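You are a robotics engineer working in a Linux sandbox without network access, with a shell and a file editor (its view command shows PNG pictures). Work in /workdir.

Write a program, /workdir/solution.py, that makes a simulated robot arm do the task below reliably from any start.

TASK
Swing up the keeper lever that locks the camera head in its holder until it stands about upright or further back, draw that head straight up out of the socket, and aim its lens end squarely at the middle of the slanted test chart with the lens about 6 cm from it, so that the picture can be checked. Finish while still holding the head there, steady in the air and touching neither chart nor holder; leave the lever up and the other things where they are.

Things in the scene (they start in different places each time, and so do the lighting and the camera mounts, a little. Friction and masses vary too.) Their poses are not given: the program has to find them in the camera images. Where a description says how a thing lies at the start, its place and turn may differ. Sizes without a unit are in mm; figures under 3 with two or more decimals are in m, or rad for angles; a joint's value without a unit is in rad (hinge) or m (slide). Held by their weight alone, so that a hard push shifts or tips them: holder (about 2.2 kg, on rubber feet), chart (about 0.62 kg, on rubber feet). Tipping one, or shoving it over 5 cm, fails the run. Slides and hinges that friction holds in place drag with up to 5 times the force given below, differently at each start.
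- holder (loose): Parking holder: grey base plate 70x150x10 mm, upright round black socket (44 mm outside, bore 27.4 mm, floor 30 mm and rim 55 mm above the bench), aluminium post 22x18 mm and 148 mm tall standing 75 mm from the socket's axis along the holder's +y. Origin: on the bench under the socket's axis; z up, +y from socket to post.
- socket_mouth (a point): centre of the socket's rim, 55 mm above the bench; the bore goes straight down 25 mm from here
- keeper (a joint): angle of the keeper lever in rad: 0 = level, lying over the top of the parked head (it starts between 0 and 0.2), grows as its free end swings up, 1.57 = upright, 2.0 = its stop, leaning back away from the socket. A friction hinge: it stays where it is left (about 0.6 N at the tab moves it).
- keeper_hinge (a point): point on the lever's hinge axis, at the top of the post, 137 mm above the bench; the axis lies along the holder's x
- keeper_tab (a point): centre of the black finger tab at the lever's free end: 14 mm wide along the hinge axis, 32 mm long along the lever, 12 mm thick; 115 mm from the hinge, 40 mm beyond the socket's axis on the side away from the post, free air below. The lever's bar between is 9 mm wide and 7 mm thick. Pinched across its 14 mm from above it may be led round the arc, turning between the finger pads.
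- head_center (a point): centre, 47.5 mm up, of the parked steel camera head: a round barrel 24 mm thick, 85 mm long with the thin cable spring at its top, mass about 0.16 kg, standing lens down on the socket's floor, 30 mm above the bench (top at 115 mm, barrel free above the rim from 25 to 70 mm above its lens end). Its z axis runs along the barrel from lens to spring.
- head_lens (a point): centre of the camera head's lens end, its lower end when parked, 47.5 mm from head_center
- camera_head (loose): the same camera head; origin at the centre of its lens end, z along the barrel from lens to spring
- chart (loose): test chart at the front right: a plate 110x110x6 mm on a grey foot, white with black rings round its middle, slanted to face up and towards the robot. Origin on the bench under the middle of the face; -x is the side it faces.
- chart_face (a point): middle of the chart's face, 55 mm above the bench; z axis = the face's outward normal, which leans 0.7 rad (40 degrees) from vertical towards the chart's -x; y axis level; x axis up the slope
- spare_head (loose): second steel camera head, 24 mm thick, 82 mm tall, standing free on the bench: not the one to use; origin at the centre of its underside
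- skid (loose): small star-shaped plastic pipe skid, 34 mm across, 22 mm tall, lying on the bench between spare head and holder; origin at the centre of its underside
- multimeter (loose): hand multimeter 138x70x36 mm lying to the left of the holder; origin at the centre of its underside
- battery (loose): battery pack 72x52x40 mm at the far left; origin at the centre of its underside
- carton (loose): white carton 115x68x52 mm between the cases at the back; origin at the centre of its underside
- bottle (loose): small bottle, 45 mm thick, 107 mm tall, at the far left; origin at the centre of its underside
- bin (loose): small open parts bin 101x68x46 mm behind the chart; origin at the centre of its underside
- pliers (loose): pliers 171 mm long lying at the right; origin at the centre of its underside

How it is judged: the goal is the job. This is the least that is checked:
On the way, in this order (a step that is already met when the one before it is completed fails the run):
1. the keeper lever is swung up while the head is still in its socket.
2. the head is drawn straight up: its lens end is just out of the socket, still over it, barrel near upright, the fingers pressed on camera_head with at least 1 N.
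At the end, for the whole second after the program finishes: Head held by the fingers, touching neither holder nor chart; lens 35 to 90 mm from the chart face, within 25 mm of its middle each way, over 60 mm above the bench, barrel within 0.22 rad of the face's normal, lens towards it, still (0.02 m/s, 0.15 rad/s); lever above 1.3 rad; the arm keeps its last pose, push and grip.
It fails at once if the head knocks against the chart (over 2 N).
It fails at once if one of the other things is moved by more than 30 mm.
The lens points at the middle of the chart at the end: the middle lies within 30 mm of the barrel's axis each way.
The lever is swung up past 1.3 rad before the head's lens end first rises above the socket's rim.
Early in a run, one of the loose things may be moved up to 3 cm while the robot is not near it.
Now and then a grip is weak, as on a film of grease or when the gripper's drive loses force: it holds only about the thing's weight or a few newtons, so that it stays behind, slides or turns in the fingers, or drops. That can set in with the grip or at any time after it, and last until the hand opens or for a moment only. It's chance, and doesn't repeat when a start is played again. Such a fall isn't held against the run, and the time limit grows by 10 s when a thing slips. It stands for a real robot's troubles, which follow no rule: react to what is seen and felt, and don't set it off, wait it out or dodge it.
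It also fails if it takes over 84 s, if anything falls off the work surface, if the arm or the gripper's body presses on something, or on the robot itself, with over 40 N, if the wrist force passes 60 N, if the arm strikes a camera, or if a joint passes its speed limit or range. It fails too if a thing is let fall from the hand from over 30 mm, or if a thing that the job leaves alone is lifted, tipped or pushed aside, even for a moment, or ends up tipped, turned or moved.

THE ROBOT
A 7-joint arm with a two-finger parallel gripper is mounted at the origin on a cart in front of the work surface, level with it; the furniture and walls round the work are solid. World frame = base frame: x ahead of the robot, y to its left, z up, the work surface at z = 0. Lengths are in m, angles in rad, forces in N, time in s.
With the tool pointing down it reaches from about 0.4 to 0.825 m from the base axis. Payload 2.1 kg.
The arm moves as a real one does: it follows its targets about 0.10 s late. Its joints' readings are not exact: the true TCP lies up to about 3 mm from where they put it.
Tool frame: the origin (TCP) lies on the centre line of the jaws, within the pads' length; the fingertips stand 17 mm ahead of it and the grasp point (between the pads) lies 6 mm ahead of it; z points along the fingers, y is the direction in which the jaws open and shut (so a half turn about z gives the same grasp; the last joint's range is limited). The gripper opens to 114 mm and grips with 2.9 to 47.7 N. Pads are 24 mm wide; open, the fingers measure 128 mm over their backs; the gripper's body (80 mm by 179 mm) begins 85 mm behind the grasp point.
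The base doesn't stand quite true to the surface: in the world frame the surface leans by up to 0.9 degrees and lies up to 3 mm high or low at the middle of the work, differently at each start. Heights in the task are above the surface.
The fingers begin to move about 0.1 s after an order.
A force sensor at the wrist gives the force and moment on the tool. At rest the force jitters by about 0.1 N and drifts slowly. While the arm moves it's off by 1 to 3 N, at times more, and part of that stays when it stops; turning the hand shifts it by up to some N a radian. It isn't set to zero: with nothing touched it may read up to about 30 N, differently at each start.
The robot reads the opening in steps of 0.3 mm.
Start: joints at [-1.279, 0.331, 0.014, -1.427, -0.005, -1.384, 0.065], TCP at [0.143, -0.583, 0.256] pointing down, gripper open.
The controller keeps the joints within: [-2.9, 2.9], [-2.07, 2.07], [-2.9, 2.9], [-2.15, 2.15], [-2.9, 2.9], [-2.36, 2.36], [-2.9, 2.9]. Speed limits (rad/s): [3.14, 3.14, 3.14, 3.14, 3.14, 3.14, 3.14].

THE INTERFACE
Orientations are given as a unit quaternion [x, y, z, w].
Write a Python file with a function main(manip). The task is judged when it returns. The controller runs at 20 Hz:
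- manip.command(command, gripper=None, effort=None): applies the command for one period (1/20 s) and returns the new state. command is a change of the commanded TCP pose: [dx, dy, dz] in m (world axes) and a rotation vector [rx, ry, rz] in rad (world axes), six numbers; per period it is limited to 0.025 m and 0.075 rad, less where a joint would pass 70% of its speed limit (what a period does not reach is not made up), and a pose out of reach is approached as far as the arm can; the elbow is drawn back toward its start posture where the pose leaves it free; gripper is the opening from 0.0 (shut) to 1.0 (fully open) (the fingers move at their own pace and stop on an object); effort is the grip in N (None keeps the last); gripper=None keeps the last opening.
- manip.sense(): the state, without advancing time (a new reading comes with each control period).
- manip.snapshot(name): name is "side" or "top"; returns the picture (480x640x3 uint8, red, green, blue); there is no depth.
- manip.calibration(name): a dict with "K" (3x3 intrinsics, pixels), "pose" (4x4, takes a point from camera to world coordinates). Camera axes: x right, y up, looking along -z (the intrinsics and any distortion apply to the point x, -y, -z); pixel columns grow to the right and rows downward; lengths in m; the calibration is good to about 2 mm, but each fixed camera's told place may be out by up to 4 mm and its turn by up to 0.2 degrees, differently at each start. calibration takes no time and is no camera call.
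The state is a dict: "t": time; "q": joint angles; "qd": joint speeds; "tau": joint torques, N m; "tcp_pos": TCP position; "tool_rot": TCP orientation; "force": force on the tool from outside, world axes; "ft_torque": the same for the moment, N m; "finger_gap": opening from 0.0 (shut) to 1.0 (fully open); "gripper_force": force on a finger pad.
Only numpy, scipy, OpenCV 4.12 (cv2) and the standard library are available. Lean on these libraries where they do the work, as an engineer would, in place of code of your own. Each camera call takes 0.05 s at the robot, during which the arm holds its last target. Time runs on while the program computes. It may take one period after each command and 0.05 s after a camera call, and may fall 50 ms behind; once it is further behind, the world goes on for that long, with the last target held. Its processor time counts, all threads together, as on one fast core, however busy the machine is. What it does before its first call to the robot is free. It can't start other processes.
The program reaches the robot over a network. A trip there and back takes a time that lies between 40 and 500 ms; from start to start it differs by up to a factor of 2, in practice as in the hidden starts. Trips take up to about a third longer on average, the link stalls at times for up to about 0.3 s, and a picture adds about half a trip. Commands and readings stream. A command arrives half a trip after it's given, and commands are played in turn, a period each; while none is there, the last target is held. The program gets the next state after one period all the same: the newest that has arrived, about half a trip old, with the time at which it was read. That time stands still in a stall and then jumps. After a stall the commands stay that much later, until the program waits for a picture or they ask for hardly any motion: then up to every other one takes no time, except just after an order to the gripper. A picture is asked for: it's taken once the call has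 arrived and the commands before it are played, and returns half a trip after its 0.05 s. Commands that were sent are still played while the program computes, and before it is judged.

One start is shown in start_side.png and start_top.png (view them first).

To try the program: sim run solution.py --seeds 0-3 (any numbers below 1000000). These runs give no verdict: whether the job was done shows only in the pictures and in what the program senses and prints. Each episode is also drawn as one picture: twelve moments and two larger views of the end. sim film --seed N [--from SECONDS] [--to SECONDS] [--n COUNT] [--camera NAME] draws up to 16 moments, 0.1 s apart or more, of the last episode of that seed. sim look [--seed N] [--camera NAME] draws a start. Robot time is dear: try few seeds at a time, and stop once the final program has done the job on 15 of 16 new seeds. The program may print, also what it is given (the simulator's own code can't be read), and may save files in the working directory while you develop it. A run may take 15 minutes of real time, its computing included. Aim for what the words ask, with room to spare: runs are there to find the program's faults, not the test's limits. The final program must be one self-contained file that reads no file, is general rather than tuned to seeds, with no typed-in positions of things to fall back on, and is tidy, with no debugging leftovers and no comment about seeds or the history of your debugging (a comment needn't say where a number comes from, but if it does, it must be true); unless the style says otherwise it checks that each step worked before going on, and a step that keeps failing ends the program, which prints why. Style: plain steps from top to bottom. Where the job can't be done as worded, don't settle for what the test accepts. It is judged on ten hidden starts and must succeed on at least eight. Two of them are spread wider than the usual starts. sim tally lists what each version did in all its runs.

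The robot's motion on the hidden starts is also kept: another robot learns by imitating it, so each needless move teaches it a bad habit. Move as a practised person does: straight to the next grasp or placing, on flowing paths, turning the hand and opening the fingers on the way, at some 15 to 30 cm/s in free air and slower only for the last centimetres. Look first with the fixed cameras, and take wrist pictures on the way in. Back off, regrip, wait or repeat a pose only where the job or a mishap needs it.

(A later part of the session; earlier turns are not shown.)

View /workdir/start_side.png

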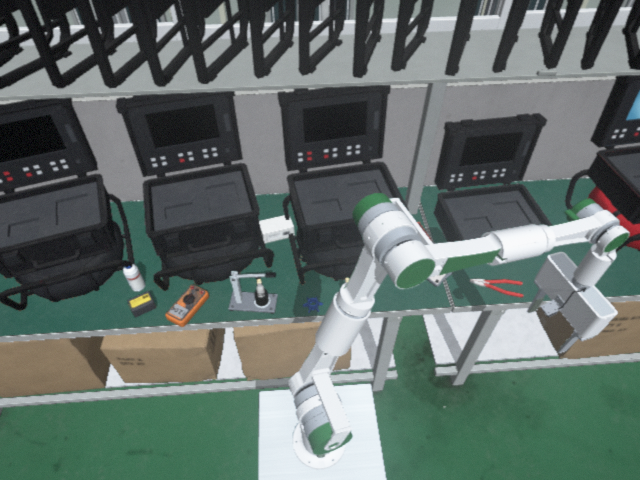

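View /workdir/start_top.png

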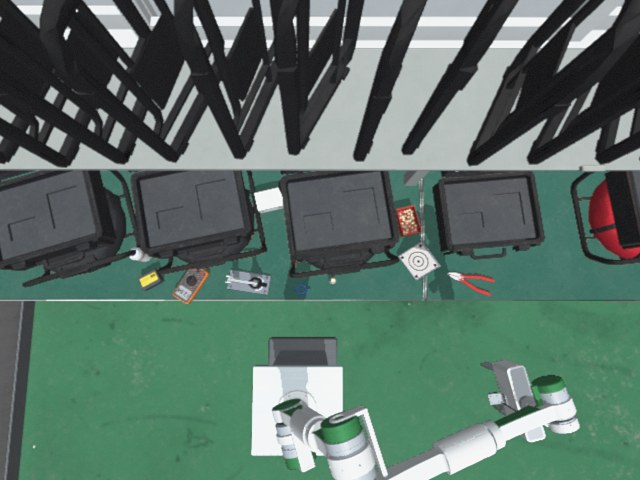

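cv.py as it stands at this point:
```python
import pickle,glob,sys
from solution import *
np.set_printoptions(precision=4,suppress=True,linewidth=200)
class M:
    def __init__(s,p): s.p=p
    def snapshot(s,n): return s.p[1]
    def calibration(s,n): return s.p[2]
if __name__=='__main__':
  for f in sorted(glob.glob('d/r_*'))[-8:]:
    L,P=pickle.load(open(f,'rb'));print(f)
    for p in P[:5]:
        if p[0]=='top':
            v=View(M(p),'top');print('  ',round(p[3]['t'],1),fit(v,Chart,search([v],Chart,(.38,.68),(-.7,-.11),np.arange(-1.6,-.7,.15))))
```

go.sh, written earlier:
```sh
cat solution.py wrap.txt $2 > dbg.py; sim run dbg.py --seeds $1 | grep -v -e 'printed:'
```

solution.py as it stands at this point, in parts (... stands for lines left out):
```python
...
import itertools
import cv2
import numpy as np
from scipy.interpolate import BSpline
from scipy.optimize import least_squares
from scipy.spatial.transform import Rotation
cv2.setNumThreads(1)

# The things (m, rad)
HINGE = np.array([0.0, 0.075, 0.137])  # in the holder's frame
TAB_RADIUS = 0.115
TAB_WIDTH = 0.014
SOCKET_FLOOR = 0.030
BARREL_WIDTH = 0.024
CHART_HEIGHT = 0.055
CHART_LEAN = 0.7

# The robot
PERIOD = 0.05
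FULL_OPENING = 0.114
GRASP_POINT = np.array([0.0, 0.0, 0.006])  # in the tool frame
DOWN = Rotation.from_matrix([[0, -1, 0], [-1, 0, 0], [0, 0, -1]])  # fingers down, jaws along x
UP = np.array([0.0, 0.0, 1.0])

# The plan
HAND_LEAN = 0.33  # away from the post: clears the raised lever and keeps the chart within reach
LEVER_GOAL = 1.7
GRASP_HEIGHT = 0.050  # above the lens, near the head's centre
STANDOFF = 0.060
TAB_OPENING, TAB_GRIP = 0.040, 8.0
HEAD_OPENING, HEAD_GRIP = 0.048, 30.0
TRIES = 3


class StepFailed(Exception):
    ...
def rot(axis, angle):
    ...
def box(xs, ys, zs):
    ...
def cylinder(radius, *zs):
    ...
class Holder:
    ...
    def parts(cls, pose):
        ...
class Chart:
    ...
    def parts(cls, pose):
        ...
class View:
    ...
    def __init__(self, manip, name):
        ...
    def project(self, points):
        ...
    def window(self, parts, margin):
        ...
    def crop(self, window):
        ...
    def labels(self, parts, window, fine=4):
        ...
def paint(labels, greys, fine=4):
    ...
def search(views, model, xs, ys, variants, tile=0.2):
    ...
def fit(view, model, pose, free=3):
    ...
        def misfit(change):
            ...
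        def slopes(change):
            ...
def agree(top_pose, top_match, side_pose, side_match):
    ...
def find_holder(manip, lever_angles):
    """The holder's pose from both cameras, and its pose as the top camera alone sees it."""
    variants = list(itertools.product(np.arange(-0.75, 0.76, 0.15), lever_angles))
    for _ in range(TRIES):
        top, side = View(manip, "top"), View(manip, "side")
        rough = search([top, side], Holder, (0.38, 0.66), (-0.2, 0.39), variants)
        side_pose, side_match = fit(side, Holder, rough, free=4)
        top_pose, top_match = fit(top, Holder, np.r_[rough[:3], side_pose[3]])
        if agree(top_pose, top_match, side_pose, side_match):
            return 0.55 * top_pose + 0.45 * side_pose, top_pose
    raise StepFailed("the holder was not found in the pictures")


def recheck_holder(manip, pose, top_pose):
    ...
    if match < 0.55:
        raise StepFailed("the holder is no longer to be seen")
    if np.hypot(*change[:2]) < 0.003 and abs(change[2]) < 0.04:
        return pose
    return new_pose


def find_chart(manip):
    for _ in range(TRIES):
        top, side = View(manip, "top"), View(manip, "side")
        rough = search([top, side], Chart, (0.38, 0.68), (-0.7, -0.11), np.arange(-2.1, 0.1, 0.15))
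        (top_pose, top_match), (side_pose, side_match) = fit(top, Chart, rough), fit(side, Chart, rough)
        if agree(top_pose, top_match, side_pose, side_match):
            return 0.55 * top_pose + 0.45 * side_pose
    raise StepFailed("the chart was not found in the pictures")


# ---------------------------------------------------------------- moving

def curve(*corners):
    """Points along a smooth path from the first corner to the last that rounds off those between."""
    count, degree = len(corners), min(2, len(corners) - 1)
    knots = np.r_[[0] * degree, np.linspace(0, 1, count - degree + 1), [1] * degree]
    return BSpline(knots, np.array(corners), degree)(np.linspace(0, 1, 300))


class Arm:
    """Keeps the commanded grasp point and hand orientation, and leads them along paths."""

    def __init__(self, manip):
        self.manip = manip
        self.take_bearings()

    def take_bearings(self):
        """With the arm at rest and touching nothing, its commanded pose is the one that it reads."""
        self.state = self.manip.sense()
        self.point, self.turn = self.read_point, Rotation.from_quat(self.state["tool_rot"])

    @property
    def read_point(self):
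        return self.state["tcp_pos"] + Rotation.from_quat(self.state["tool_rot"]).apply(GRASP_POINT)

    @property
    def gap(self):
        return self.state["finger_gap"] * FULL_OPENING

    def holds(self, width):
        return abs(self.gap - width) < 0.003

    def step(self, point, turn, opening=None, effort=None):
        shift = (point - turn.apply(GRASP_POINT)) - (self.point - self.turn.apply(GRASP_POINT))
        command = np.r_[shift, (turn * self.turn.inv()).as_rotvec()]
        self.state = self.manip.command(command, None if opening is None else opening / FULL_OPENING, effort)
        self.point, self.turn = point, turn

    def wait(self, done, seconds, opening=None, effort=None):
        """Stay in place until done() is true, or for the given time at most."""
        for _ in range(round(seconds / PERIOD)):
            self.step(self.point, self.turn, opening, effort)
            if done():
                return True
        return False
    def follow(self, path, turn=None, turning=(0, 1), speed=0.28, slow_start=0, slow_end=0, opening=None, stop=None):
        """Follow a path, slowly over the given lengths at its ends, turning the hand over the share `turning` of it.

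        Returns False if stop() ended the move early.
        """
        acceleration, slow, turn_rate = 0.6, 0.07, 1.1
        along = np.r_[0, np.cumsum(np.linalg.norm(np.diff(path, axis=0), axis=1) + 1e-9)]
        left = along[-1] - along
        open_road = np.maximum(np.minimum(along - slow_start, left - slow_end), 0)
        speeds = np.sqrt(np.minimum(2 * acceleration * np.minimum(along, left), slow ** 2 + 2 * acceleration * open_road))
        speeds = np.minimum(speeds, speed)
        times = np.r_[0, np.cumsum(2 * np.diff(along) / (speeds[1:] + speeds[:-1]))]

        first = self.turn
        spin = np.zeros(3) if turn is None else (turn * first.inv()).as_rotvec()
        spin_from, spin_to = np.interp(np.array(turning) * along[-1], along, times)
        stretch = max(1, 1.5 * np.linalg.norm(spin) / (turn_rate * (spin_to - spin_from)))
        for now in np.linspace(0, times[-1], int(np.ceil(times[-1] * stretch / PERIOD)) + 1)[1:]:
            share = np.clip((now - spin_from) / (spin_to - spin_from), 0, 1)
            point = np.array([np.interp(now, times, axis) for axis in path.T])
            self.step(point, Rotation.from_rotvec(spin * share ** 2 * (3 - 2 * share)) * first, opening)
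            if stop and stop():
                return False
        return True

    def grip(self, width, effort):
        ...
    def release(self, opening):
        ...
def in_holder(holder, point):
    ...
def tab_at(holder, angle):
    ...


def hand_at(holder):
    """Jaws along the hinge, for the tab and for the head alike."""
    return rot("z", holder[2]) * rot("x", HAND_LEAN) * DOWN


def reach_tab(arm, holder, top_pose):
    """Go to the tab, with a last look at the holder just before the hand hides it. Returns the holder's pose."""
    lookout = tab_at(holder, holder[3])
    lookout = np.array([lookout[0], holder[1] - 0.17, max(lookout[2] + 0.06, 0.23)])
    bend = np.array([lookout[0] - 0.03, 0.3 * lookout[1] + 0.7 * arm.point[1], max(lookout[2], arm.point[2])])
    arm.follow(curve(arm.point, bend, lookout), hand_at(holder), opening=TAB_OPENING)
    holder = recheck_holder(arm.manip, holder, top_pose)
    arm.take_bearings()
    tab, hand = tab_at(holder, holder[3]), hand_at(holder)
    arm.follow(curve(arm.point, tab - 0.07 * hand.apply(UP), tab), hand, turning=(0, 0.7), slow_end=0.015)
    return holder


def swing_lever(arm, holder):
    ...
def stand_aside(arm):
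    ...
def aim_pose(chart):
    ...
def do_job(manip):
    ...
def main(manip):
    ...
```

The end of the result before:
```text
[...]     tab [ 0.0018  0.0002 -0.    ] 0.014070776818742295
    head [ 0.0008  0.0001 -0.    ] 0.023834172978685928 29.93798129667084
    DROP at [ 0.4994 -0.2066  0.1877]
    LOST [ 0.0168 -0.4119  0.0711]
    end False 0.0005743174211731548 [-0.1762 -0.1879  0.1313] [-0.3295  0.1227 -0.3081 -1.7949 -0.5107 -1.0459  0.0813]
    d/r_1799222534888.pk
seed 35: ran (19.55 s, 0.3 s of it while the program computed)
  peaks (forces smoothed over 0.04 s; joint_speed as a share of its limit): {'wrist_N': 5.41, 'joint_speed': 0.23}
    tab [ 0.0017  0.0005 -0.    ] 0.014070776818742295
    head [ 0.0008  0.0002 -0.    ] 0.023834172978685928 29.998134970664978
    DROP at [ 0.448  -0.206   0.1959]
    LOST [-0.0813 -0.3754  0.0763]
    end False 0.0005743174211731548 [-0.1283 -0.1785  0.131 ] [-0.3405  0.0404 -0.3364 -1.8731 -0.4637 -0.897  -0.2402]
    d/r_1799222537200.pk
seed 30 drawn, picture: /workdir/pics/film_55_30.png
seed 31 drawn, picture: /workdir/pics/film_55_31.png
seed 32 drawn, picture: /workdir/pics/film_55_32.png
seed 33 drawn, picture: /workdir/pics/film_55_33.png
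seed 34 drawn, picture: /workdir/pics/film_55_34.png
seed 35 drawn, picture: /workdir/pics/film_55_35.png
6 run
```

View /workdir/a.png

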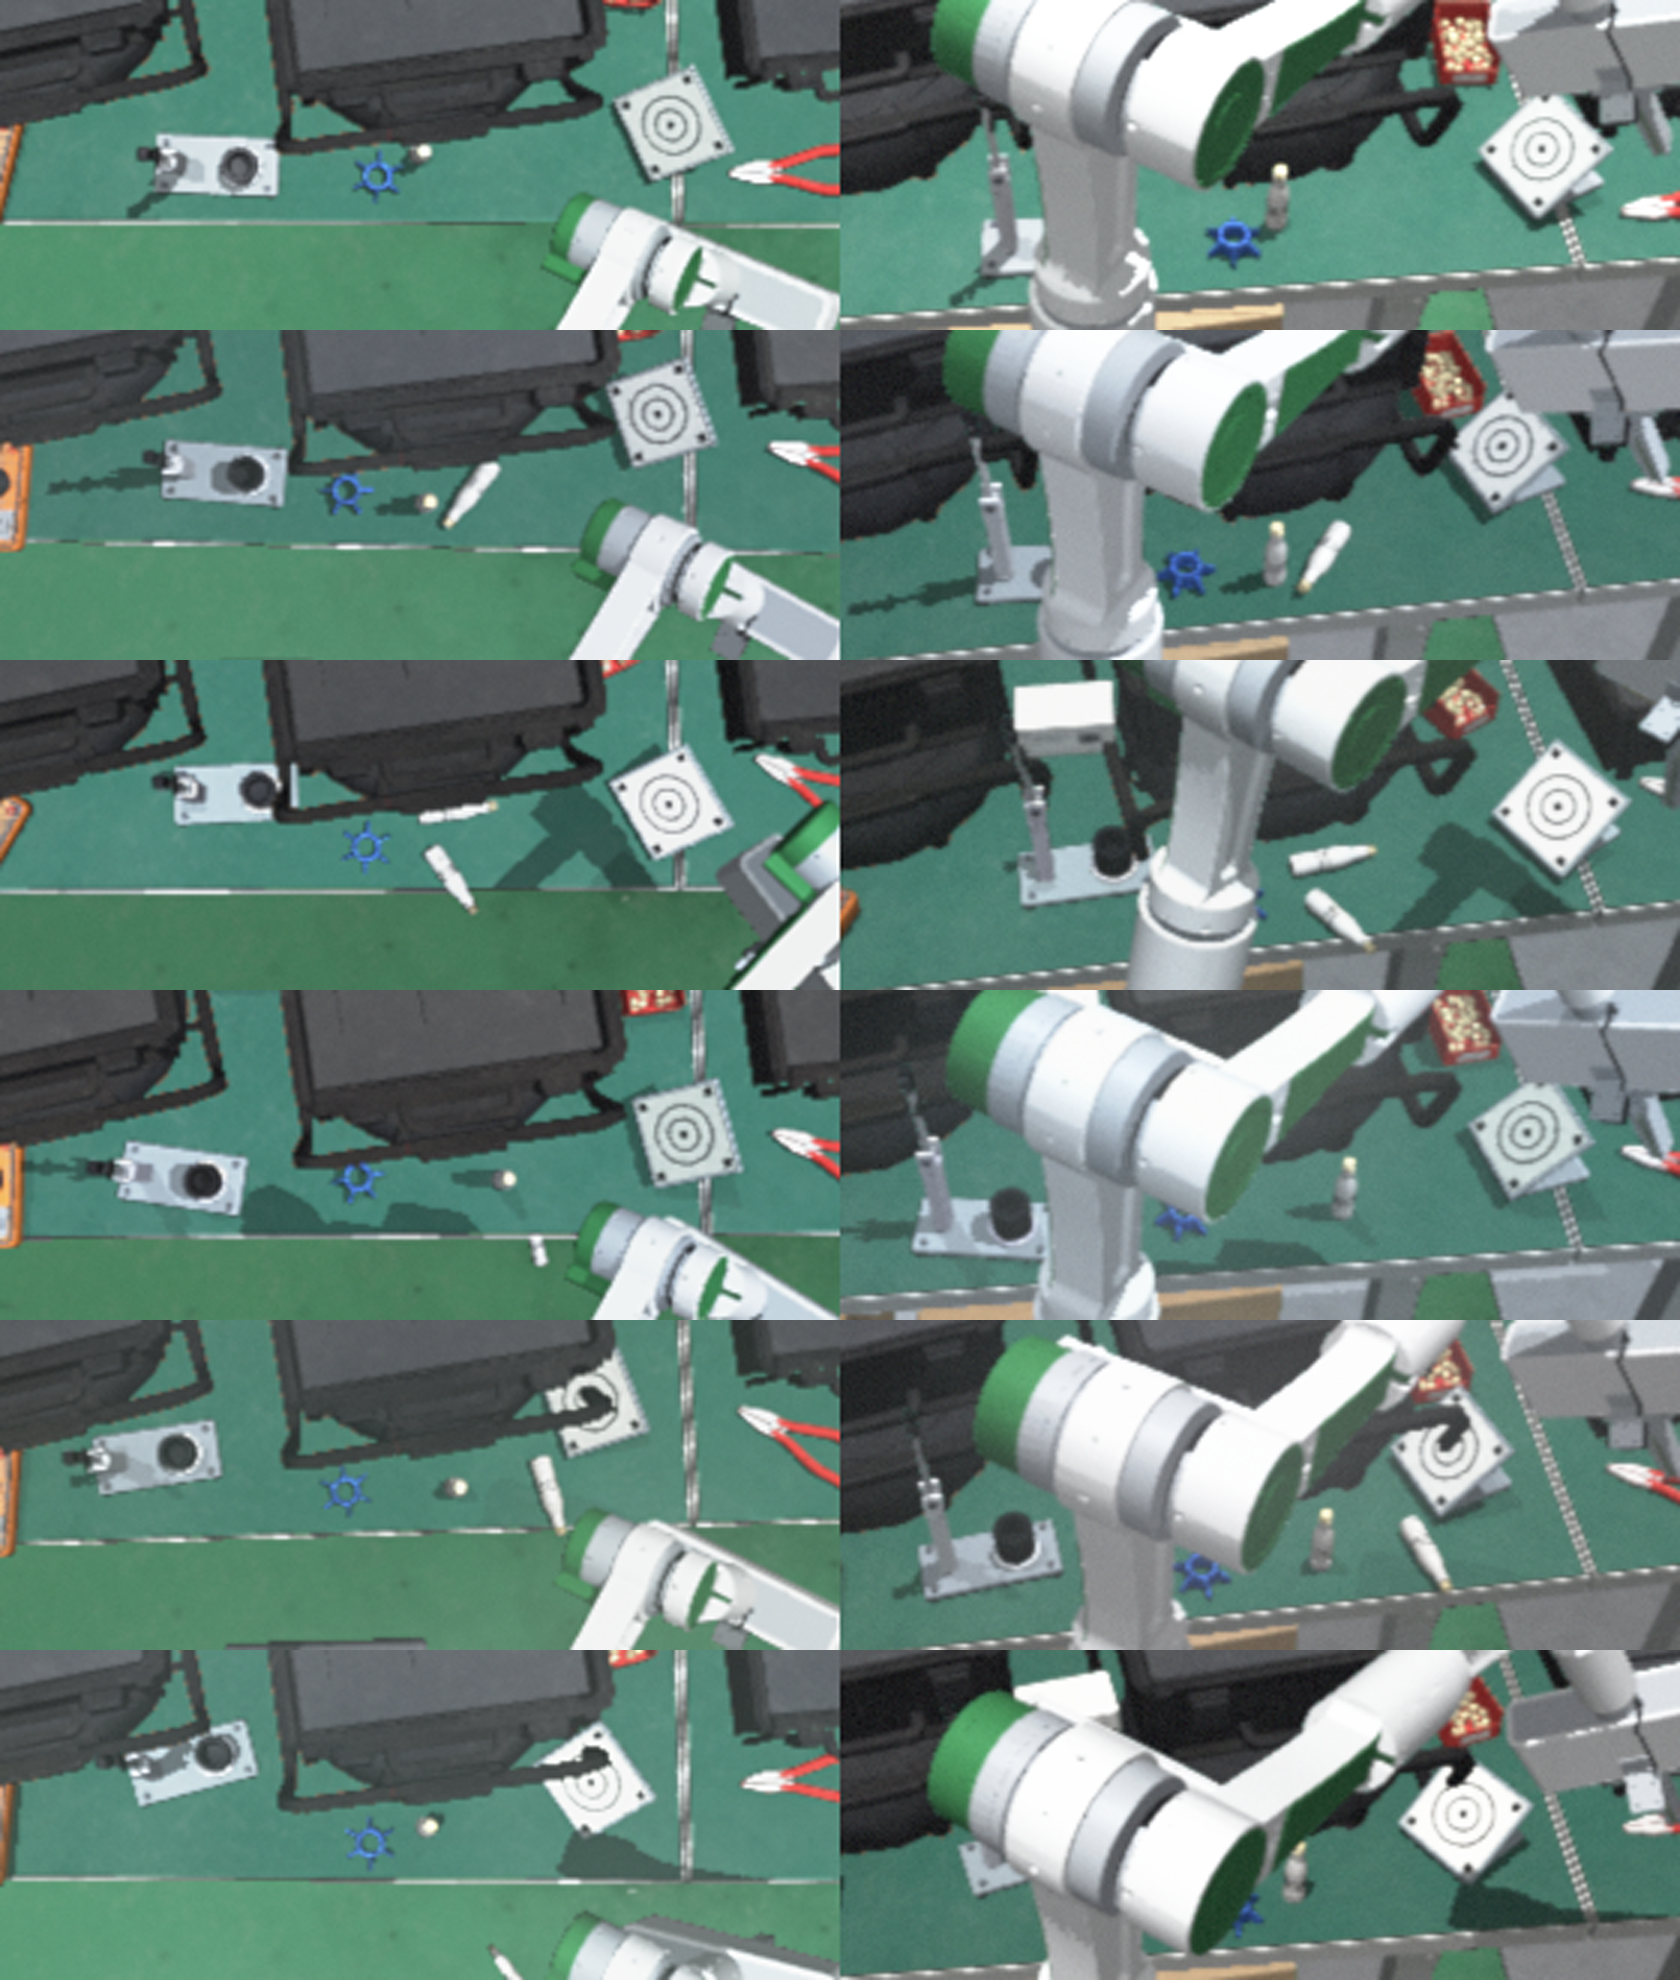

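```bash
cd /workdir; python3 - <<'E'
s=open('solution.py').read()
s=s.replace('''BARREL_WIDTH = 0.024
''','''BARREL_WIDTH = 0.024
SPRING_HEIGHT = 0.079  # the brass spring's middle, above the lens
''').replace('''LEVER_GOAL = 1.7
''','''AIM_ROLL = 0.85  # about the barrel: lets the side camera see the spring between the fingers
LEVER_GOAL = 1.7
''').replace('''TRIES = 3
''','''BUMP_FORCE = 12.0
TRIES = 4
''')
a=s.index("def find_chart(");b=s.index("# ---------------------------------------------------------------- moving")
s=s[:a]+'''def find_chart(manip):
    """The chart's pose, and the side picture it was found in."""
    for _ in range(TRIES):
        top, side = View(manip, "top"), View(manip, "side")
        rough = search([top, side], Chart, (0.38, 0.68), (-0.7, -0.11), np.arange(-2.1, 0.1, 0.15))
        (top_pose, top_match), (side_pose, side_match) = fit(top, Chart, rough), fit(side, Chart, rough)
        if agree(top_pose, top_match, side_pose, side_match):
            return 0.55 * top_pose + 0.45 * side_pose, side
    raise StepFailed("the chart was not found in the pictures")


def blobs(mask, least):
    """The pixels (column, row) of each connected patch that has at least so many."""
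    count, labels, stats, _ = cv2.connectedComponentsWithStats(np.uint8(mask))
    return [np.argwhere(labels == i)[:, ::-1] for i in range(1, count) if stats[i, cv2.CC_STAT_AREA] >= least]


def find_spring(side, earlier, expected):
    """Pixel of the brass patch nearest the expected pixel that was not in the earlier picture, or None."""
    low = np.rint(expected).astype(int) - 16
    window = np.s_[low[1]:low[1] + 33, low[0]:low[0] + 33]
    now, before = side.image[window].astype(int), earlier.image[window].astype(int)
    red, green, blue = np.moveaxis(now, -1, 0)
    brass = (np.minimum(red, green) - blue > 18) & (red > green - 4) & (red < 1.25 * green)
    centres = [low + pixels.mean(0) for pixels in blobs(brass & (np.abs(now - before).max(-1) > 25), 4)]
    return min(centres, key=lambda centre: np.linalg.norm(centre - expected), default=None)


def find_fallen_head(top, earlier, chart):
    """Lens end and direction (lens to spring) of the one head-sized light patch that is new on the bench."""
    new = top.grey - earlier.grey > 40
    whole = np.zeros(2, int), np.array(new.shape[::-1])
    new &= cv2.dilate(top.labels(Chart.parts(chart), whole, 1), np.ones((5, 5))) == 0
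    to_bench = np.linalg.inv(top.projection @ [[1, 0, 0], [0, 1, 0], [0, 0, BARREL_WIDTH / 2], [0, 0, 1]])
    found = []
    for pixels in blobs(new, 60):
        points = cv2.perspectiveTransform(pixels[None].astype(float), to_bench)[0]
        centre = points.mean(0)
        axes = np.linalg.svd(points - centre, full_matrices=False)[2]
        along, across = ((points - centre) @ axes.T).T
        if 0.068 < np.ptp(along) < 0.100 and np.ptp(across) < 0.034 and centre[0] > 0.37:
            sign = np.sign(np.sum(along ** 3))  # the thin end is the spring
            direction = sign * axes[0]
            found.append((np.r_[centre + direction * (sign * along).min(), BARREL_WIDTH / 2], np.r_[direction, 0]))
    if len(found) != 1:
        raise StepFailed("the head is lost and cannot be made out for certain on the bench")
    return found[0]


'''+s[b:]
s=s.replace('''    """The holder's pose from both cameras, and its pose as the top camera alone sees it."""''','''    """The holder's pose from both cameras, its pose as the top camera alone sees it, and that camera's picture."""''').replace("0.45 * side_pose, top_pose\n","0.45 * side_pose, top_pose, top\n")
a=s.index("        for now in np.linspace(0, times");b=s.index("    def grip(")
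s=s[:a]+'''        tick = times[-1] / np.ceil(times[-1] * stretch / PERIOD)
        now, pace = 0.0, 1.0
        while now < times[-1] - 1e-6 and pace > 0:
            now += tick * pace
            share = np.clip((now - spin_from) / (spin_to - spin_from), 0, 1)
            point = np.array([np.interp(now, times, axis) for axis in path.T])
            self.step(point, Rotation.from_rotvec(spin * share ** 2 * (3 - 2 * share)) * first, opening)
            if pace < 1 or (stop and stop()):
                pace -= 0.34
        return pace == 1

    def reach(self, path, turn, **options):
        """Follow a path that ends with the open fingers round something. Returns False, backed off, after a bump."""
        resting = self.state["force"]
        if self.follow(path, turn, turning=(0, 0.7), slow_end=0.02, **options,
                       stop=lambda: np.linalg.norm(self.state["force"] - resting) > BUMP_FORCE):
            return True
        self.follow(curve(self.point, self.point + 0.04 * UP))
        return False

'''+s[b:]
a=s.index("def reach_tab(");b=s.index("def main(")
s=s[:a]+'''def stand_aside(arm, hand):
    """Take the hand up and to the right, where the arm hides the holder from neither camera."""
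    above = np.r_[arm.point[:2], 0.29]
    arm.follow(curve(arm.point, above, (0.42, min(above[1], -0.3), 0.29), (0.28, -0.52, 0.27)), hand, turning=(0.15, 1))


def pinch_tab(arm, holder, top_pose):
    """Go to the tab and pinch it, with a last look at the holder just before the hand hides it.

    Returns the holder's pose, put right by sight and by feel, and whether the tab is held.
    """
    tab = tab_at(holder, holder[3])
    lookout = np.array([tab[0], holder[1] - 0.17, max(tab[2] + 0.06, 0.23)])
    bend = np.array([tab[0] - 0.03, 0.3 * lookout[1] + 0.7 * arm.point[1], max(lookout[2], arm.point[2])])
    arm.follow(curve(arm.point, bend, lookout), hand_at(holder), opening=TAB_OPENING)
    holder = recheck_holder(arm.manip, holder, top_pose)
    arm.take_bearings()

    tab, hand = tab_at(holder, holder[3]), hand_at(holder)
    if not arm.reach(curve(arm.point, tab - 0.07 * hand.apply(UP), tab), hand):
        return holder, False
    aside = arm.grip(TAB_WIDTH, TAB_GRIP)
    print("tab", aside, arm.gap)
    return holder + np.r_[aside[:2], 0, 0], arm.holds(TAB_WIDTH)


def swing_lever(arm, holder):
    """Lead the pinched tab round its arc. Returns whether it is still between the fingers at the end."""
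    arc = np.array([tab_at(holder, angle) for angle in np.linspace(holder[3], LEVER_GOAL, 100)])
    if not arm.follow(curve(arm.point, *arc[2:]), speed=0.15, slow_start=0.005, stop=lambda: arm.gap < TAB_WIDTH / 2):
        return False
    arm.wait(lambda: np.linalg.norm(arm.read_point - arm.point) < 0.015, 1.0)
    return arm.holds(TAB_WIDTH)


def grip_head(arm):
    """Grip the barrel, anew if the grip feels weak. Returns the point that it is held at, or None."""
    for _ in range(TRIES):
        aside = arm.grip(BARREL_WIDTH, HEAD_GRIP)
        print("head", aside, arm.gap, arm.state["gripper_force"])
        if not arm.holds(BARREL_WIDTH):
            return None
        if arm.wait(lambda: arm.state["gripper_force"] > 0.8 * HEAD_GRIP, 0.2):
            return arm.point + aside
        print("The grip is weak: gripping again.")
        arm.release(HEAD_OPENING)
    raise StepFailed("the grip on the head stays weak")


def pick_off_bench(arm, chart, clear_bench):
    """Find the fallen head and put the open fingers round it. Returns the hand's orientation in the aimed head's frame."""
    stand_aside(arm, rot("z", 1.0) * DOWN)
    lens, direction = find_fallen_head(View(arm.manip, "top"), clear_bench, chart)
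    print("fallen", lens, direction)
    heading = np.arctan2(-direction[0], direction[1])
    # Of the two ways round that the hand may take, use the one within the last joint's range.
    flip = rot("z", 0 if (heading - 0.35) % (2 * np.pi) < np.pi else np.pi)
    grasp = lens + GRASP_HEIGHT * direction + 0.005 * UP
    if not arm.reach(curve(arm.point, grasp + 0.25 * UP, grasp + 0.12 * UP, grasp), rot("z", heading) * DOWN * flip):
        raise StepFailed("the fallen head cannot be reached")
    return rot("x", np.pi / 2) * DOWN * flip


def aim_pose(chart, grip, height):
    """Grasp point and hand orientation that put the lens squarely before the chart, and the face's normal.

    grip is the hand's orientation in the head's frame, height how far above the lens the barrel is held.
    """
    head = rot("z", chart[2] + np.pi / 2) * rot("x", -CHART_LEAN)
    normal = head.apply(UP)
    return np.r_[chart[:2], CHART_HEIGHT] + (STANDOFF + height) * normal, head * grip, normal


def carry_to_chart(arm, grasp, chart, grip):
    """Draw the head straight up and take it before the chart. Returns whether it is still in the fingers."""
    point, hand, normal = aim_pose(chart, grip, GRASP_HEIGHT)
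    lifted = np.r_[grasp[:2], 0.22] + 0.07 * (point - grasp) * (1, 1, 0)
    path = curve(arm.point, grasp, grasp + 0.09 * UP, lifted, point + 0.09 * normal, point)
    return arm.follow(path, hand, turning=(0.2, 0.95), slow_start=0.03, slow_end=0.015,
                      stop=lambda: not arm.holds(BARREL_WIDTH))


def check_aim(arm, chart, grip, earlier):
    """See by the spring whether the head has slid or turned in the fingers, and if so aim anew.

    Returns whether the head is still held.
    """
    height = GRASP_HEIGHT
    for _ in range(TRIES):
        point, hand, normal = aim_pose(chart, grip, height)
        side = View(arm.manip, "side")
        arm.wait(lambda: np.linalg.norm(arm.read_point - point) < 0.003, 0.5)
        if not arm.holds(BARREL_WIDTH):
            return False
        reached = Rotation.from_quat(arm.state["tool_rot"])
        if np.linalg.norm(arm.read_point - point) > 0.012 or (reached * hand.inv()).magnitude() > 0.1:
            raise StepFailed("the arm cannot reach the pose before the chart")

        def spring_pixel(slide, swing):
            barrel = (hand * rot("y", swing) * grip.inv()).apply(UP)
            return side.project(point + (SPRING_HEIGHT - height - slide) * barrel)

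        seen = find_spring(side, earlier, spring_pixel(0, 0))
        if seen is None:
            raise StepFailed("the head is held before the chart, but its spring is not to be seen to check the aim")
        spread = np.array([0.025, 0.3])  # of slide and swing, against a pixel's error in the picture
        slide, swing = least_squares(lambda x: np.r_[spring_pixel(*x) - seen, x / spread], (0, 0), x_scale=spread).x
        print("spring", seen - spring_pixel(0, 0), slide, swing, spring_pixel(.02, 0) - spring_pixel(0, 0), spring_pixel(0, .3) - spring_pixel(0, 0), arm.state["q"])
        if np.linalg.norm(seen - spring_pixel(0, 0)) < 99:
            return True
        print(f"The head has slid {1000 * slide:.0f} mm and turned {swing:.2f} rad in the fingers: aiming anew.")
        height, grip = height + slide, grip * rot("y", -swing)
        point, hand, _ = aim_pose(chart, grip, height)
        arm.follow(curve(arm.point, point), hand, speed=0.1)
    raise StepFailed("the head keeps slipping in the fingers")


def do_job(manip):
    # 1. Find the holder and swing its lever up.
    holder, top_pose, clear_bench = find_holder(manip, [0.1])
    arm = Arm(manip)
    for _ in range(TRIES):
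        holder, pinched = pinch_tab(arm, holder, top_pose)
        swung = pinched and swing_lever(arm, holder)
        arm.release(HEAD_OPENING)
        if swung:
            break
        print("The tab is not between the fingers: looking at the lever again.")
        stand_aside(arm, arm.turn)
        holder, top_pose, _ = find_holder(manip, np.arange(0.1, 2.0, 0.2))
        if holder[3] > 1.5:
            break
    else:
        raise StepFailed("the lever could not be swung up")

    # 2. Go down to the head, and look at the chart while the fingers shut.
    parked, hand = in_holder(holder, (0, 0, SOCKET_FLOOR + GRASP_HEIGHT)), hand_at(holder)
    way_in = parked - 0.06 * hand.apply(UP), parked
    if not arm.reach(curve(arm.point, in_holder(holder, (0, -0.01, 0.24)), *way_in), hand):
        raise StepFailed("something is in the hand's way to the head")
    arm.step(arm.point, arm.turn, opening=0.0, effort=HEAD_GRIP)
    chart, empty_side = find_chart(manip)
    grip = rot("z", AIM_ROLL) * rot("x", HAND_LEAN) * DOWN

    # 3. Draw it out, aim it and check the aim; if it slips from the fingers, fetch it again.
    for _ in range(TRIES):
        grasp = grip_head(arm)
        if grasp is not None and carry_to_chart(arm, grasp, chart, grip) and check_aim(arm, chart, grip, empty_side):
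            print("Done: the lever is up and the head is aimed at the chart.")
            return
        over_socket = grasp is not None and np.hypot(*(arm.read_point - parked)[:2]) < 0.012
        arm.release(HEAD_OPENING)
        if over_socket:
            print("The head stayed in its socket: gripping it again.")
            if arm.reach(curve(arm.point, *way_in), hand):
                continue
        print("The head has fallen: looking for it on the bench.")
        grip = pick_off_bench(arm, chart, clear_bench)
    raise StepFailed("the head keeps slipping from the fingers")


'''+s[b:]
s=s.replace("def reach(self, path, turn, **options):","def reach(self, path, turn):").replace("slow_end=0.02, **options,","slow_end=0.02,")
open('solution.py','w').write(s)
E
bash go.sh 36-47 | grep -v -e drawn -e recheck -e fit -e 'tab \['
cat > vs.py <<'E'
from cv import *
A=[]
for f in sorted(glob.glob('d/r_*'))[-int(sys.argv[1]):]:
    L,P=pickle.load(open(f,'rb'));p=P[-1]
    v=View(M(p),p[0]);s=L[-1][3];r=Rotation.from_quat(s['tool_rot']);g=s['tcp_pos']+r.apply(GRASP_POINT)
    ax=(r*DOWN.inv()*rot('x',-HAND_LEAN)).apply(UP);sp=g+ax*(SPRING_HEIGHT-GRASP_HEIGHT)
    u,w=v.project(sp).astype(int);im=cv2.resize(v.image[w-22:w+30,u-22:u+30],None,fx=7,fy=7,interpolation=cv2.INTER_CUBIC)
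    q=(v.project(sp)-(u-22,w-22)+.5)*7-.5;cv2.circle(im,tuple(q.astype(int).tolist()),2,(255,0,255),-1)
    A.append(im)
while len(A)%4:A.append(A[0]*0)
cv2.imwrite('a.png',np.vstack([np.hstack(A[i:i+4]) for i in range(0,len(A),4)])[...,::-1])
E
python3 vs.py 12
```

View /workdir/a.png

```text
seed 36: ran (15.93 s, 0.22 s of it while the program computed)
  peaks (forces smoothed over 0.04 s; joint_speed as a share of its limit): {'wrist_N': 12.81, 'joint_speed': 0.24}
    head [ 0.0004  0.     -0.    ] 0.023834172978685928 29.997386634349823
    spring [-2.2623 -0.3264] -0.014760468276037884 0.08305265938003303 [2.5746 2.0199] [-0.1674  2.779 ] [-0.2417  0.4542 -0.1639 -1.6845 -0.5507 -0.9721  0.4179]
    Done: the lever is up and the head is aimed at the chart.
    d/r_1799222656563.pk
seed 37: ran (15.26 s, 0.22 s of it while the program computed)
  peaks (forces smoothed over 0.04 s; joint_speed as a share of its limit): {'wrist_N': 8.12, 'joint_speed': 0.23}
    head [ 0.  0. -0.] 0.023834172978685928 29.999979436397552
    spring [-1.4512 -0.965 ] -0.01263594743760178 -0.010538870909143025 [1.899  1.2908] [0.3877 2.8815] [-0.2811  0.2754 -0.1754 -1.9389 -0.6206 -0.7726  0.2468]
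    Done: the lever is up and the head is aimed at the chart.
    d/r_1799222651973.pk
seed 38: ran (15.73 s, 0.21 s of it while the program computed)
  peaks (forces smoothed over 0.04 s; joint_speed as a share of its limit): {'wrist_N': 7.99, 'joint_speed': 0.26}
    head [ 0.0003  0.     -0.    ] 0.023834172978685928 29.939466454088688
    spring [-1.3299 -1.2058] -0.008176359538691913 -0.018044716004845255 [3.1821 2.3447] [-0.3685  2.7419] [-0.1269  0.3723 -0.1004 -1.7941 -0.5612 -1.0939  0.6792]
    Done: the lever is up and the head is aimed at the chart.
    d/r_1799222652664.pk
seed 39: ran (16.2 s, 0.21 s of it while the program computed)
  peaks (forces smoothed over 0.04 s; joint_speed as a share of its limit): {'wrist_N': 7.57, 'joint_speed': 0.23}
    head [0.001  0.0003 0.    ] 0.023834172978685928 29.919213987886906
    spring [-2.8775 -0.8263] -0.022581630234620037 0.04664377637929603 [2.2369 1.4252] [0.3184 2.7694] [-0.275   0.3667 -0.1975 -1.8164 -0.5733 -0.8293  0.2651]
    Done: the lever is up and the head is aimed at the chart.
    d/r_1799222655484.pk
seed 40: ran (17.82 s, 0.23 s of it while the program computed)
  peaks (forces smoothed over 0.04 s; joint_speed as a share of its limit): {'wrist_N': 10.35, 'joint_speed': 0.26}
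    head [ 0.0002 -0.0001  0.    ] 0.023834172978685928 29.961214505019598
    spring [-1.3156  0.7005] -0.010859294779396877 0.0900468233816672 [2.3825 1.0068] [0.5143 2.7855] [ 0.0401  0.201  -0.1907 -2.0357 -0.6351 -0.8829  0.4769]
    Done: the lever is up and the head is aimed at the chart.
    d/r_1799222688562.pk
seed 41: ran (15.87 s, 0.23 s of it while the program computed)
  peaks (forces smoothed over 0.04 s; joint_speed as a share of its limit): {'wrist_N': 8.19, 'joint_speed': 0.26}
    head [ 0.0007 -0.     -0.    ] 0.023834172978685928 29.995286464691162
    spring [0.1072 0.5985] 0.0008573579453281919 0.052234911886503456 [2.2557 1.4611] [0.2999 2.8199] [-0.1114  0.3067 -0.2169 -1.9022 -0.5929 -0.8629  0.381 ]
    Done: the lever is up and the head is aimed at the chart.
    d/r_1799222680931.pk
seed 42: ran (15.77 s, 0.23 s of it while the program computed)
  peaks (forces smoothed over 0.04 s; joint_speed as a share of its limit): {'wrist_N': 6.02, 'joint_speed': 0.23}
    head [-0.0003  0.0001 -0.    ] 0.023834172978685928 29.998919069767
    spring [-2.9589 -1.7743] -0.0175858192818688 0.014492956049598856 [3.0733 2.1877] [-0.3339  2.7499] [-0.1363  0.3585 -0.1122 -1.8173 -0.5682 -1.0704  0.658 ]
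    Done: the lever is up and the head is aimed at the chart.
    d/r_1799222686478.pk
seed 43: ran (16.88 s, 0.23 s of it while the program computed)
  peaks (forces smoothed over 0.04 s; joint_speed as a share of its limit): {'wrist_N': 8.41, 'joint_speed': 0.22}
    head [ 0. -0. -0.] 0.023834172978685928 29.939846964553
    spring [0.2545 1.1618] 0.0016415890674155622 0.1054936554169276 [2.515  1.5146] [0.3249 2.7364] [-0.1231  0.336  -0.1062 -1.8504 -0.6156 -0.9369  0.4659]
    Done: the lever is up and the head is aimed at the chart.
    d/r_1799222692328.pk
seed 44: ran (16.41 s, 0.17 s of it while the program computed)
  peaks (forces smoothed over 0.04 s; joint_speed as a share of its limit): {'wrist_N': 7.73, 'joint_speed': 0.23}
    head [ 0.0002 -0.      0.    ] 0.023834172978685928 29.933143313974142
    spring [-0.6594 -1.2111] -0.004898785597152043 -0.056272334592647605 [3.2969 2.2888] [-0.446   2.7963] [-0.03    0.2571 -0.071  -1.9482 -0.5671 -1.1146  0.793 ]
    Done: the lever is up and the head is aimed at the chart.
    d/r_1799222715579.pk
seed 45: ran (15.37 s, 0.21 s of it while the program computed)
  peaks (forces smoothed over 0.04 s; joint_speed as a share of its limit): {'wrist_N': 5.92, 'joint_speed': 0.25}
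    head [0.0002 0.     0.    ] 0.023834172978685928 29.985537487082183
    spring [-4.5201 -0.8817] -0.03144177359801137 0.04735589285502512 [2.5875 1.1659] [0.3491 2.8639] [-0.0448  0.1997 -0.162  -2.0318 -0.6356 -0.9072  0.5104]
    Done: the lever is up and the head is aimed at the chart.
    d/r_1799222712698.pk
seed 46: ran (15.84 s, 0.21 s of it while the program computed)
  peaks (forces smoothed over 0.04 s; joint_speed as a share of its limit): {'wrist_N': 8.44, 'joint_speed': 0.26}
    head [ 0.0004  0.     -0.    ] 0.023834172978685928 29.980760416947305
    spring [-3.4702 -0.2826] -0.023273555806042102 0.1156458300126621 [2.5682 1.901 ] [-0.0388  2.7667] [-0.1706  0.3495 -0.151  -1.8353 -0.5886 -0.9563  0.4893]
    Done: the lever is up and the head is aimed at the chart.
    d/r_1799222715682.pk
seed 47: ran (16.17 s, 0.2 s of it while the program computed)
  peaks (forces smoothed over 0.04 s; joint_speed as a share of its limit): {'wrist_N': 6.59, 'joint_speed': 0.25}
    head [ 0.0003 -0.0001  0.    ] 0.023834172978685928 29.993038773536682
    spring [-0.8033 -0.2271] -0.005543430814308403 0.024183283294726216 [2.5362 1.8007] [0.0894 2.7235] [-0.1231  0.4552 -0.1389 -1.6806 -0.5602 -1.0002  0.4623]
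    Done: the lever is up and the head is aimed at the chart.
    d/r_1799222724062.pk
12 run
```

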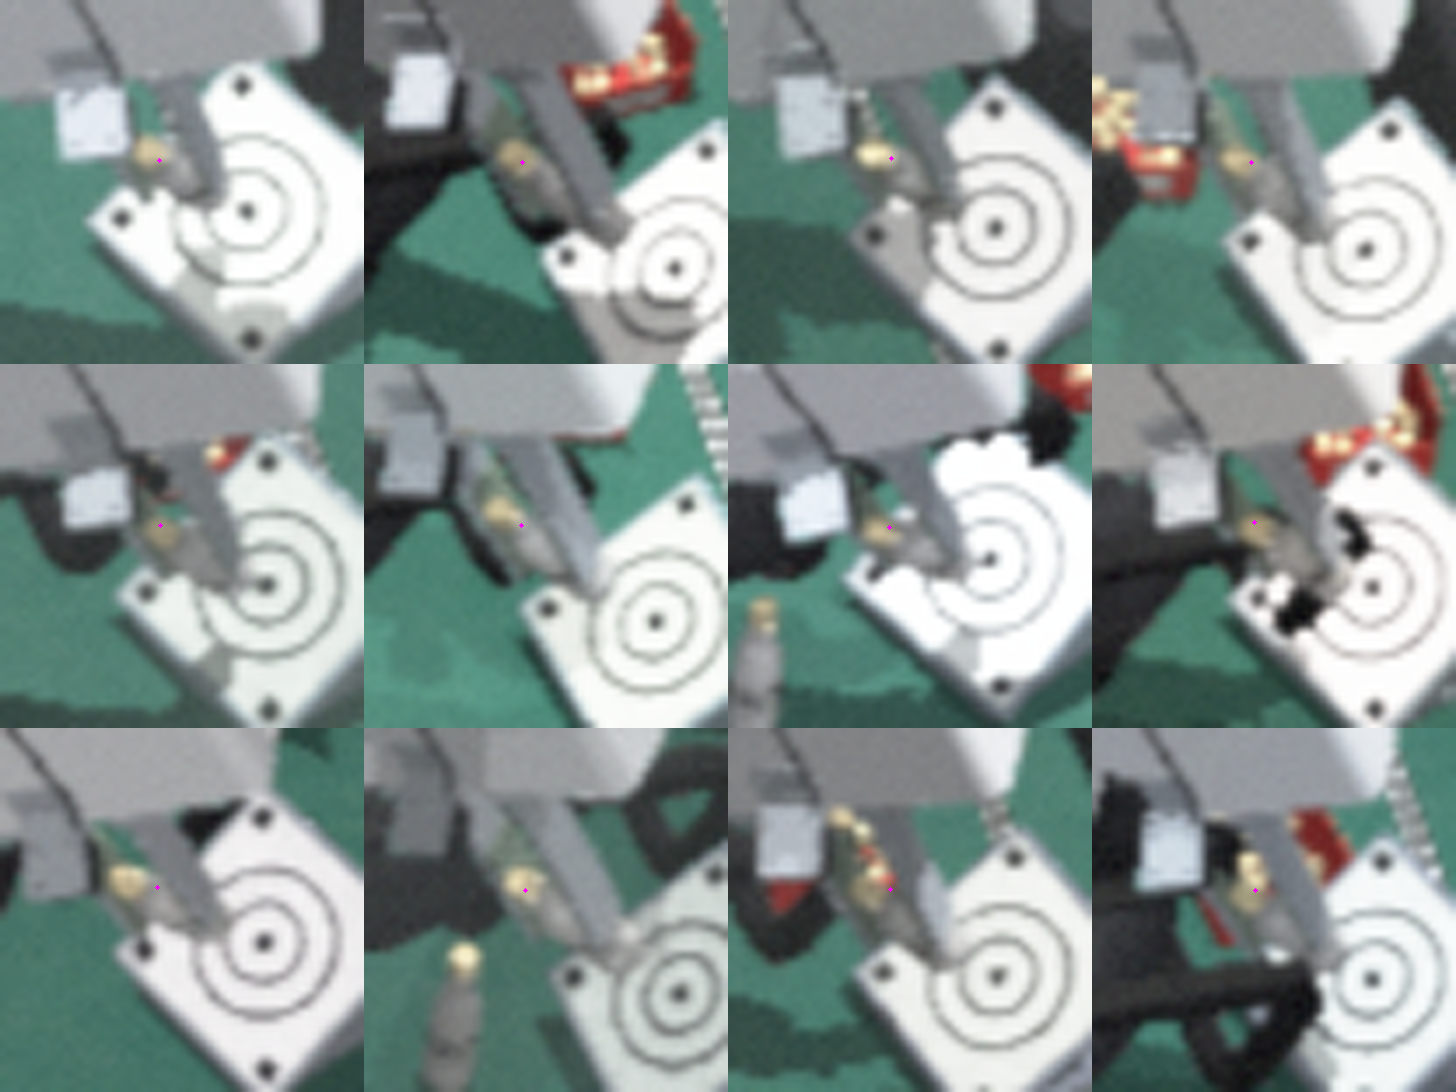

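```bash
cd /workdir; cat > an.py <<'E'
from cv import *
import solution,io,contextlib
R=[]
for f in sorted(glob.glob('d/r_*'))[-12:]:
    L,P=pickle.load(open(f,'rb'));V=[View(M(p),p[0]) for p in P]
    t,s=V[:2];r=search([t,s],Holder,(.38,.66),(-.2,.39),[(y,.1) for y in np.arange(-.75,.76,.15)]);hs,_=fit(s,Holder,r,4);ht,_=fit(t,Holder,hs)
    t2,s2=V[3:5];r=search([t2,s2],Chart,(.38,.68),(-.7,-.11),np.arange(-2.1,.1,.15));ct,cs=fit(t2,Chart,r)[0],fit(s2,Chart,r)[0];c=.55*ct+.45*cs
    e=V[-1]
    # parked spring height
    class Z: image=s.image*0
    px=find_spring(s,Z,s.project(np.r_[hs[:2],.115]));zs=np.arange(.09,.14,.001);z=zs[np.argmin([np.linalg.norm(s.project(np.r_[hs[:2],z])-px) for z in zs])]
    grip=rot("z", AIM_ROLL) * rot("x", HAND_LEAN) * DOWN;pt,hand,n=aim_pose(c,grip,GRASP_HEIGHT)
    ex=e.project(pt+n*.038);seen=find_spring(e,s2,ex)
    off=s2.project(np.r_[cs[:2],.055])-s2.project(np.r_[c[:2],.055])
    st=P[-1][3];lag=st['tcp_pos']+Rotation.from_quat(st['tool_rot']).apply(GRASP_POINT)-pt
    print(z.round(3),seen-ex,off,seen-ex-off,lag*1e3,(hs-ht)[:2]*1e3);R.append(np.r_[seen-ex,seen-ex-off,seen-ex-2*off])
print(np.mean(R,0),np.std(R,0))
print('holder after the run, top camera')
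for f in sorted(glob.glob('d/r_*'))[-35:-12]:
    L,P=pickle.load(open(f,'rb'));V=[View(M(p),p[0]) for p in P]
    t,s=V[:2];r=search([t,s],Holder,(.38,.66),(-.2,.39),[(y,.1) for y in np.arange(-.75,.76,.15)]);hs,_=fit(s,Holder,r,4);ht,_=fit(t,Holder,hs)
    e=[v for v,p in zip(V,P) if p[0]=='top'][-1];h,q=fit(e,Holder,np.r_[ht[:3],1.7]);print((h-ht)[:3]*1e3,round(q,2),end=' | ')
E
python3 an.py
```

```text
0.116 [-0.5815 -0.3738] [ 0.1854 -1.0061] [-0.7668  0.6323] [-0.6517  0.5288 -0.1321] [ 0.1826 -1.0429]
0.12 [ 0.1229 -0.1353] [ 0.9375 -0.2693] [-0.8146  0.1339] [-0.064   0.624   0.1272] [ 0.1129 -4.8251]
0.119 [-1.8542 -0.1743] [-0.4174  0.3922] [-1.4368 -0.5665] [1.3383 2.8958 0.0993] [2.9454 1.1334]
0.116 [-1.0858  0.5966] [-0.3929 -0.8062] [-0.6929  1.4029] [0.0795 0.7958 0.023 ] [4.5789 2.0671]
Traceback (most recent call last):
  File "/workdir/an.py", line 11, in <module>
    px=find_spring(s,Z,s.project(np.r_[hs[:2],.115]));zs=np.arange(.09,.14,.001);z=zs[np.argmin([np.linalg.norm(s.project(np.r_[hs[:2],z])-px) for z in zs])]
                                                                                                                ~~~~~~~~~~~~~~~~~~~~~~~~~~^~~
TypeError: unsupported operand type(s) for -: 'float' and 'NoneType'
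```

```bash
cd /workdir; sed -i 's/;z=zs\[np.argmin/;z=np.float64(0) if px is None else zs[np.argmin/' an.py; python3 an.py
```

```text
0.116 [-0.5815 -0.3738] [ 0.1854 -1.0061] [-0.7668  0.6323] [-0.6517  0.5288 -0.1321] [ 0.1826 -1.0429]
0.12 [ 0.1229 -0.1353] [ 0.9375 -0.2693] [-0.8146  0.1339] [-0.064   0.624   0.1272] [ 0.1129 -4.8251]
0.119 [-1.8542 -0.1743] [-0.4174  0.3922] [-1.4368 -0.5665] [1.3383 2.8958 0.0993] [2.9454 1.1334]
0.116 [-1.0858  0.5966] [-0.3929 -0.8062] [-0.6929  1.4029] [0.0795 0.7958 0.023 ] [4.5789 2.0671]
0.0 [1.1399 1.2674] [ 0.7123 -1.1532] [0.4275 2.4206] [ 0.0633  0.5375 -0.0689] [ 1.6411 -3.7216]
0.121 [-1.5556 -0.7753] [-0.6037 -0.3272] [-0.9519 -0.4482] [-1.0657  0.0439 -0.4213] [4.7516 3.3738]
0.123 [-0.2245  1.1616] [-0.8091 -1.5947] [0.5847 2.7563] [-0.7276  0.1046 -1.0561] [10.3475  5.6721]
0.118 [1.4052 1.8548] [ 0.9959 -0.254 ] [0.4093 2.1088] [-1.3671 -0.2894 -0.4717] [ 1.673  -8.7166]
0.118 [-3.3353 -0.3479] [-1.5252  0.292 ] [-1.8101 -0.6399] [-0.1157  0.5511  0.1162] [-3.0241 10.5986]
0.115 [ 0.846 -0.166] [ 0.7098 -0.2177] [0.1363 0.0517] [-0.2741  0.3281  0.0813] [-1.7602 -2.9071]
0.119 [-2.2962  0.5864] [-1.3055  0.1584] [-0.9907  0.428 ] [-0.5542  0.7871 -0.3458] [-3.2511 10.253 ]
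0.115 [0.3564 0.5963] [0.4937 0.8611] [-0.1374 -0.2648] [-0.086   0.212  -0.3861] [-5.81   -3.0287]
[-0.5886  0.3409 -0.5036  0.6679 -0.4187  0.995 ] [1.4082 0.7635 0.7442 1.1591 0.7302 1.7404]
holder after the run, top camera
[ 0.4076 -0.3663  5.3226] 0.91 | [-0.2908  0.4769 -9.692 ] 0.86 | [-0.5016 -0.5684 -6.6923] 0.92 | [-0.9158 -0.521  -4.1109] 0.94 | [1.4804 0.168  4.4814] 0.79 | [ 0.5598 -0.3489  8.7761] 0.96 | [ 0.444  -1.4311 15.0435] 0.7 | [-0.4774 -0.1044 -8.2637] 0.96 | [-0.4027 -0.4929 -3.2107] 0.94 | [ 0.4933 -0.6254  5.5868] 0.88 | [ 0.0122 -0.4215  3.2508] 0.94 | [-0.0001  0.0019  0.0322] 0.96 | [ 0.2365  0.1326 -2.5429] 0.95 | [0.5489 0.3605 2.8918] 0.89 | [-0.5421  0.7219 -8.8534] 0.95 | [-0.2993 -0.6494 -4.9618] 0.94 | [ 0.5427 -0.2064  6.5607] 0.96 | [-0.4219 -0.1383 23.6413] 0.88 | [0.5052 0.2961 7.8975] 0.9 | [ 0.2066 -0.4935  2.598 ] 0.73 | [-0.6649  0.2943 -9.3112] 0.96 | [-0.1413 -0.1928  4.1607] 0.94 | [ 0.1204 -0.649   2.5954] 0.83 |
```

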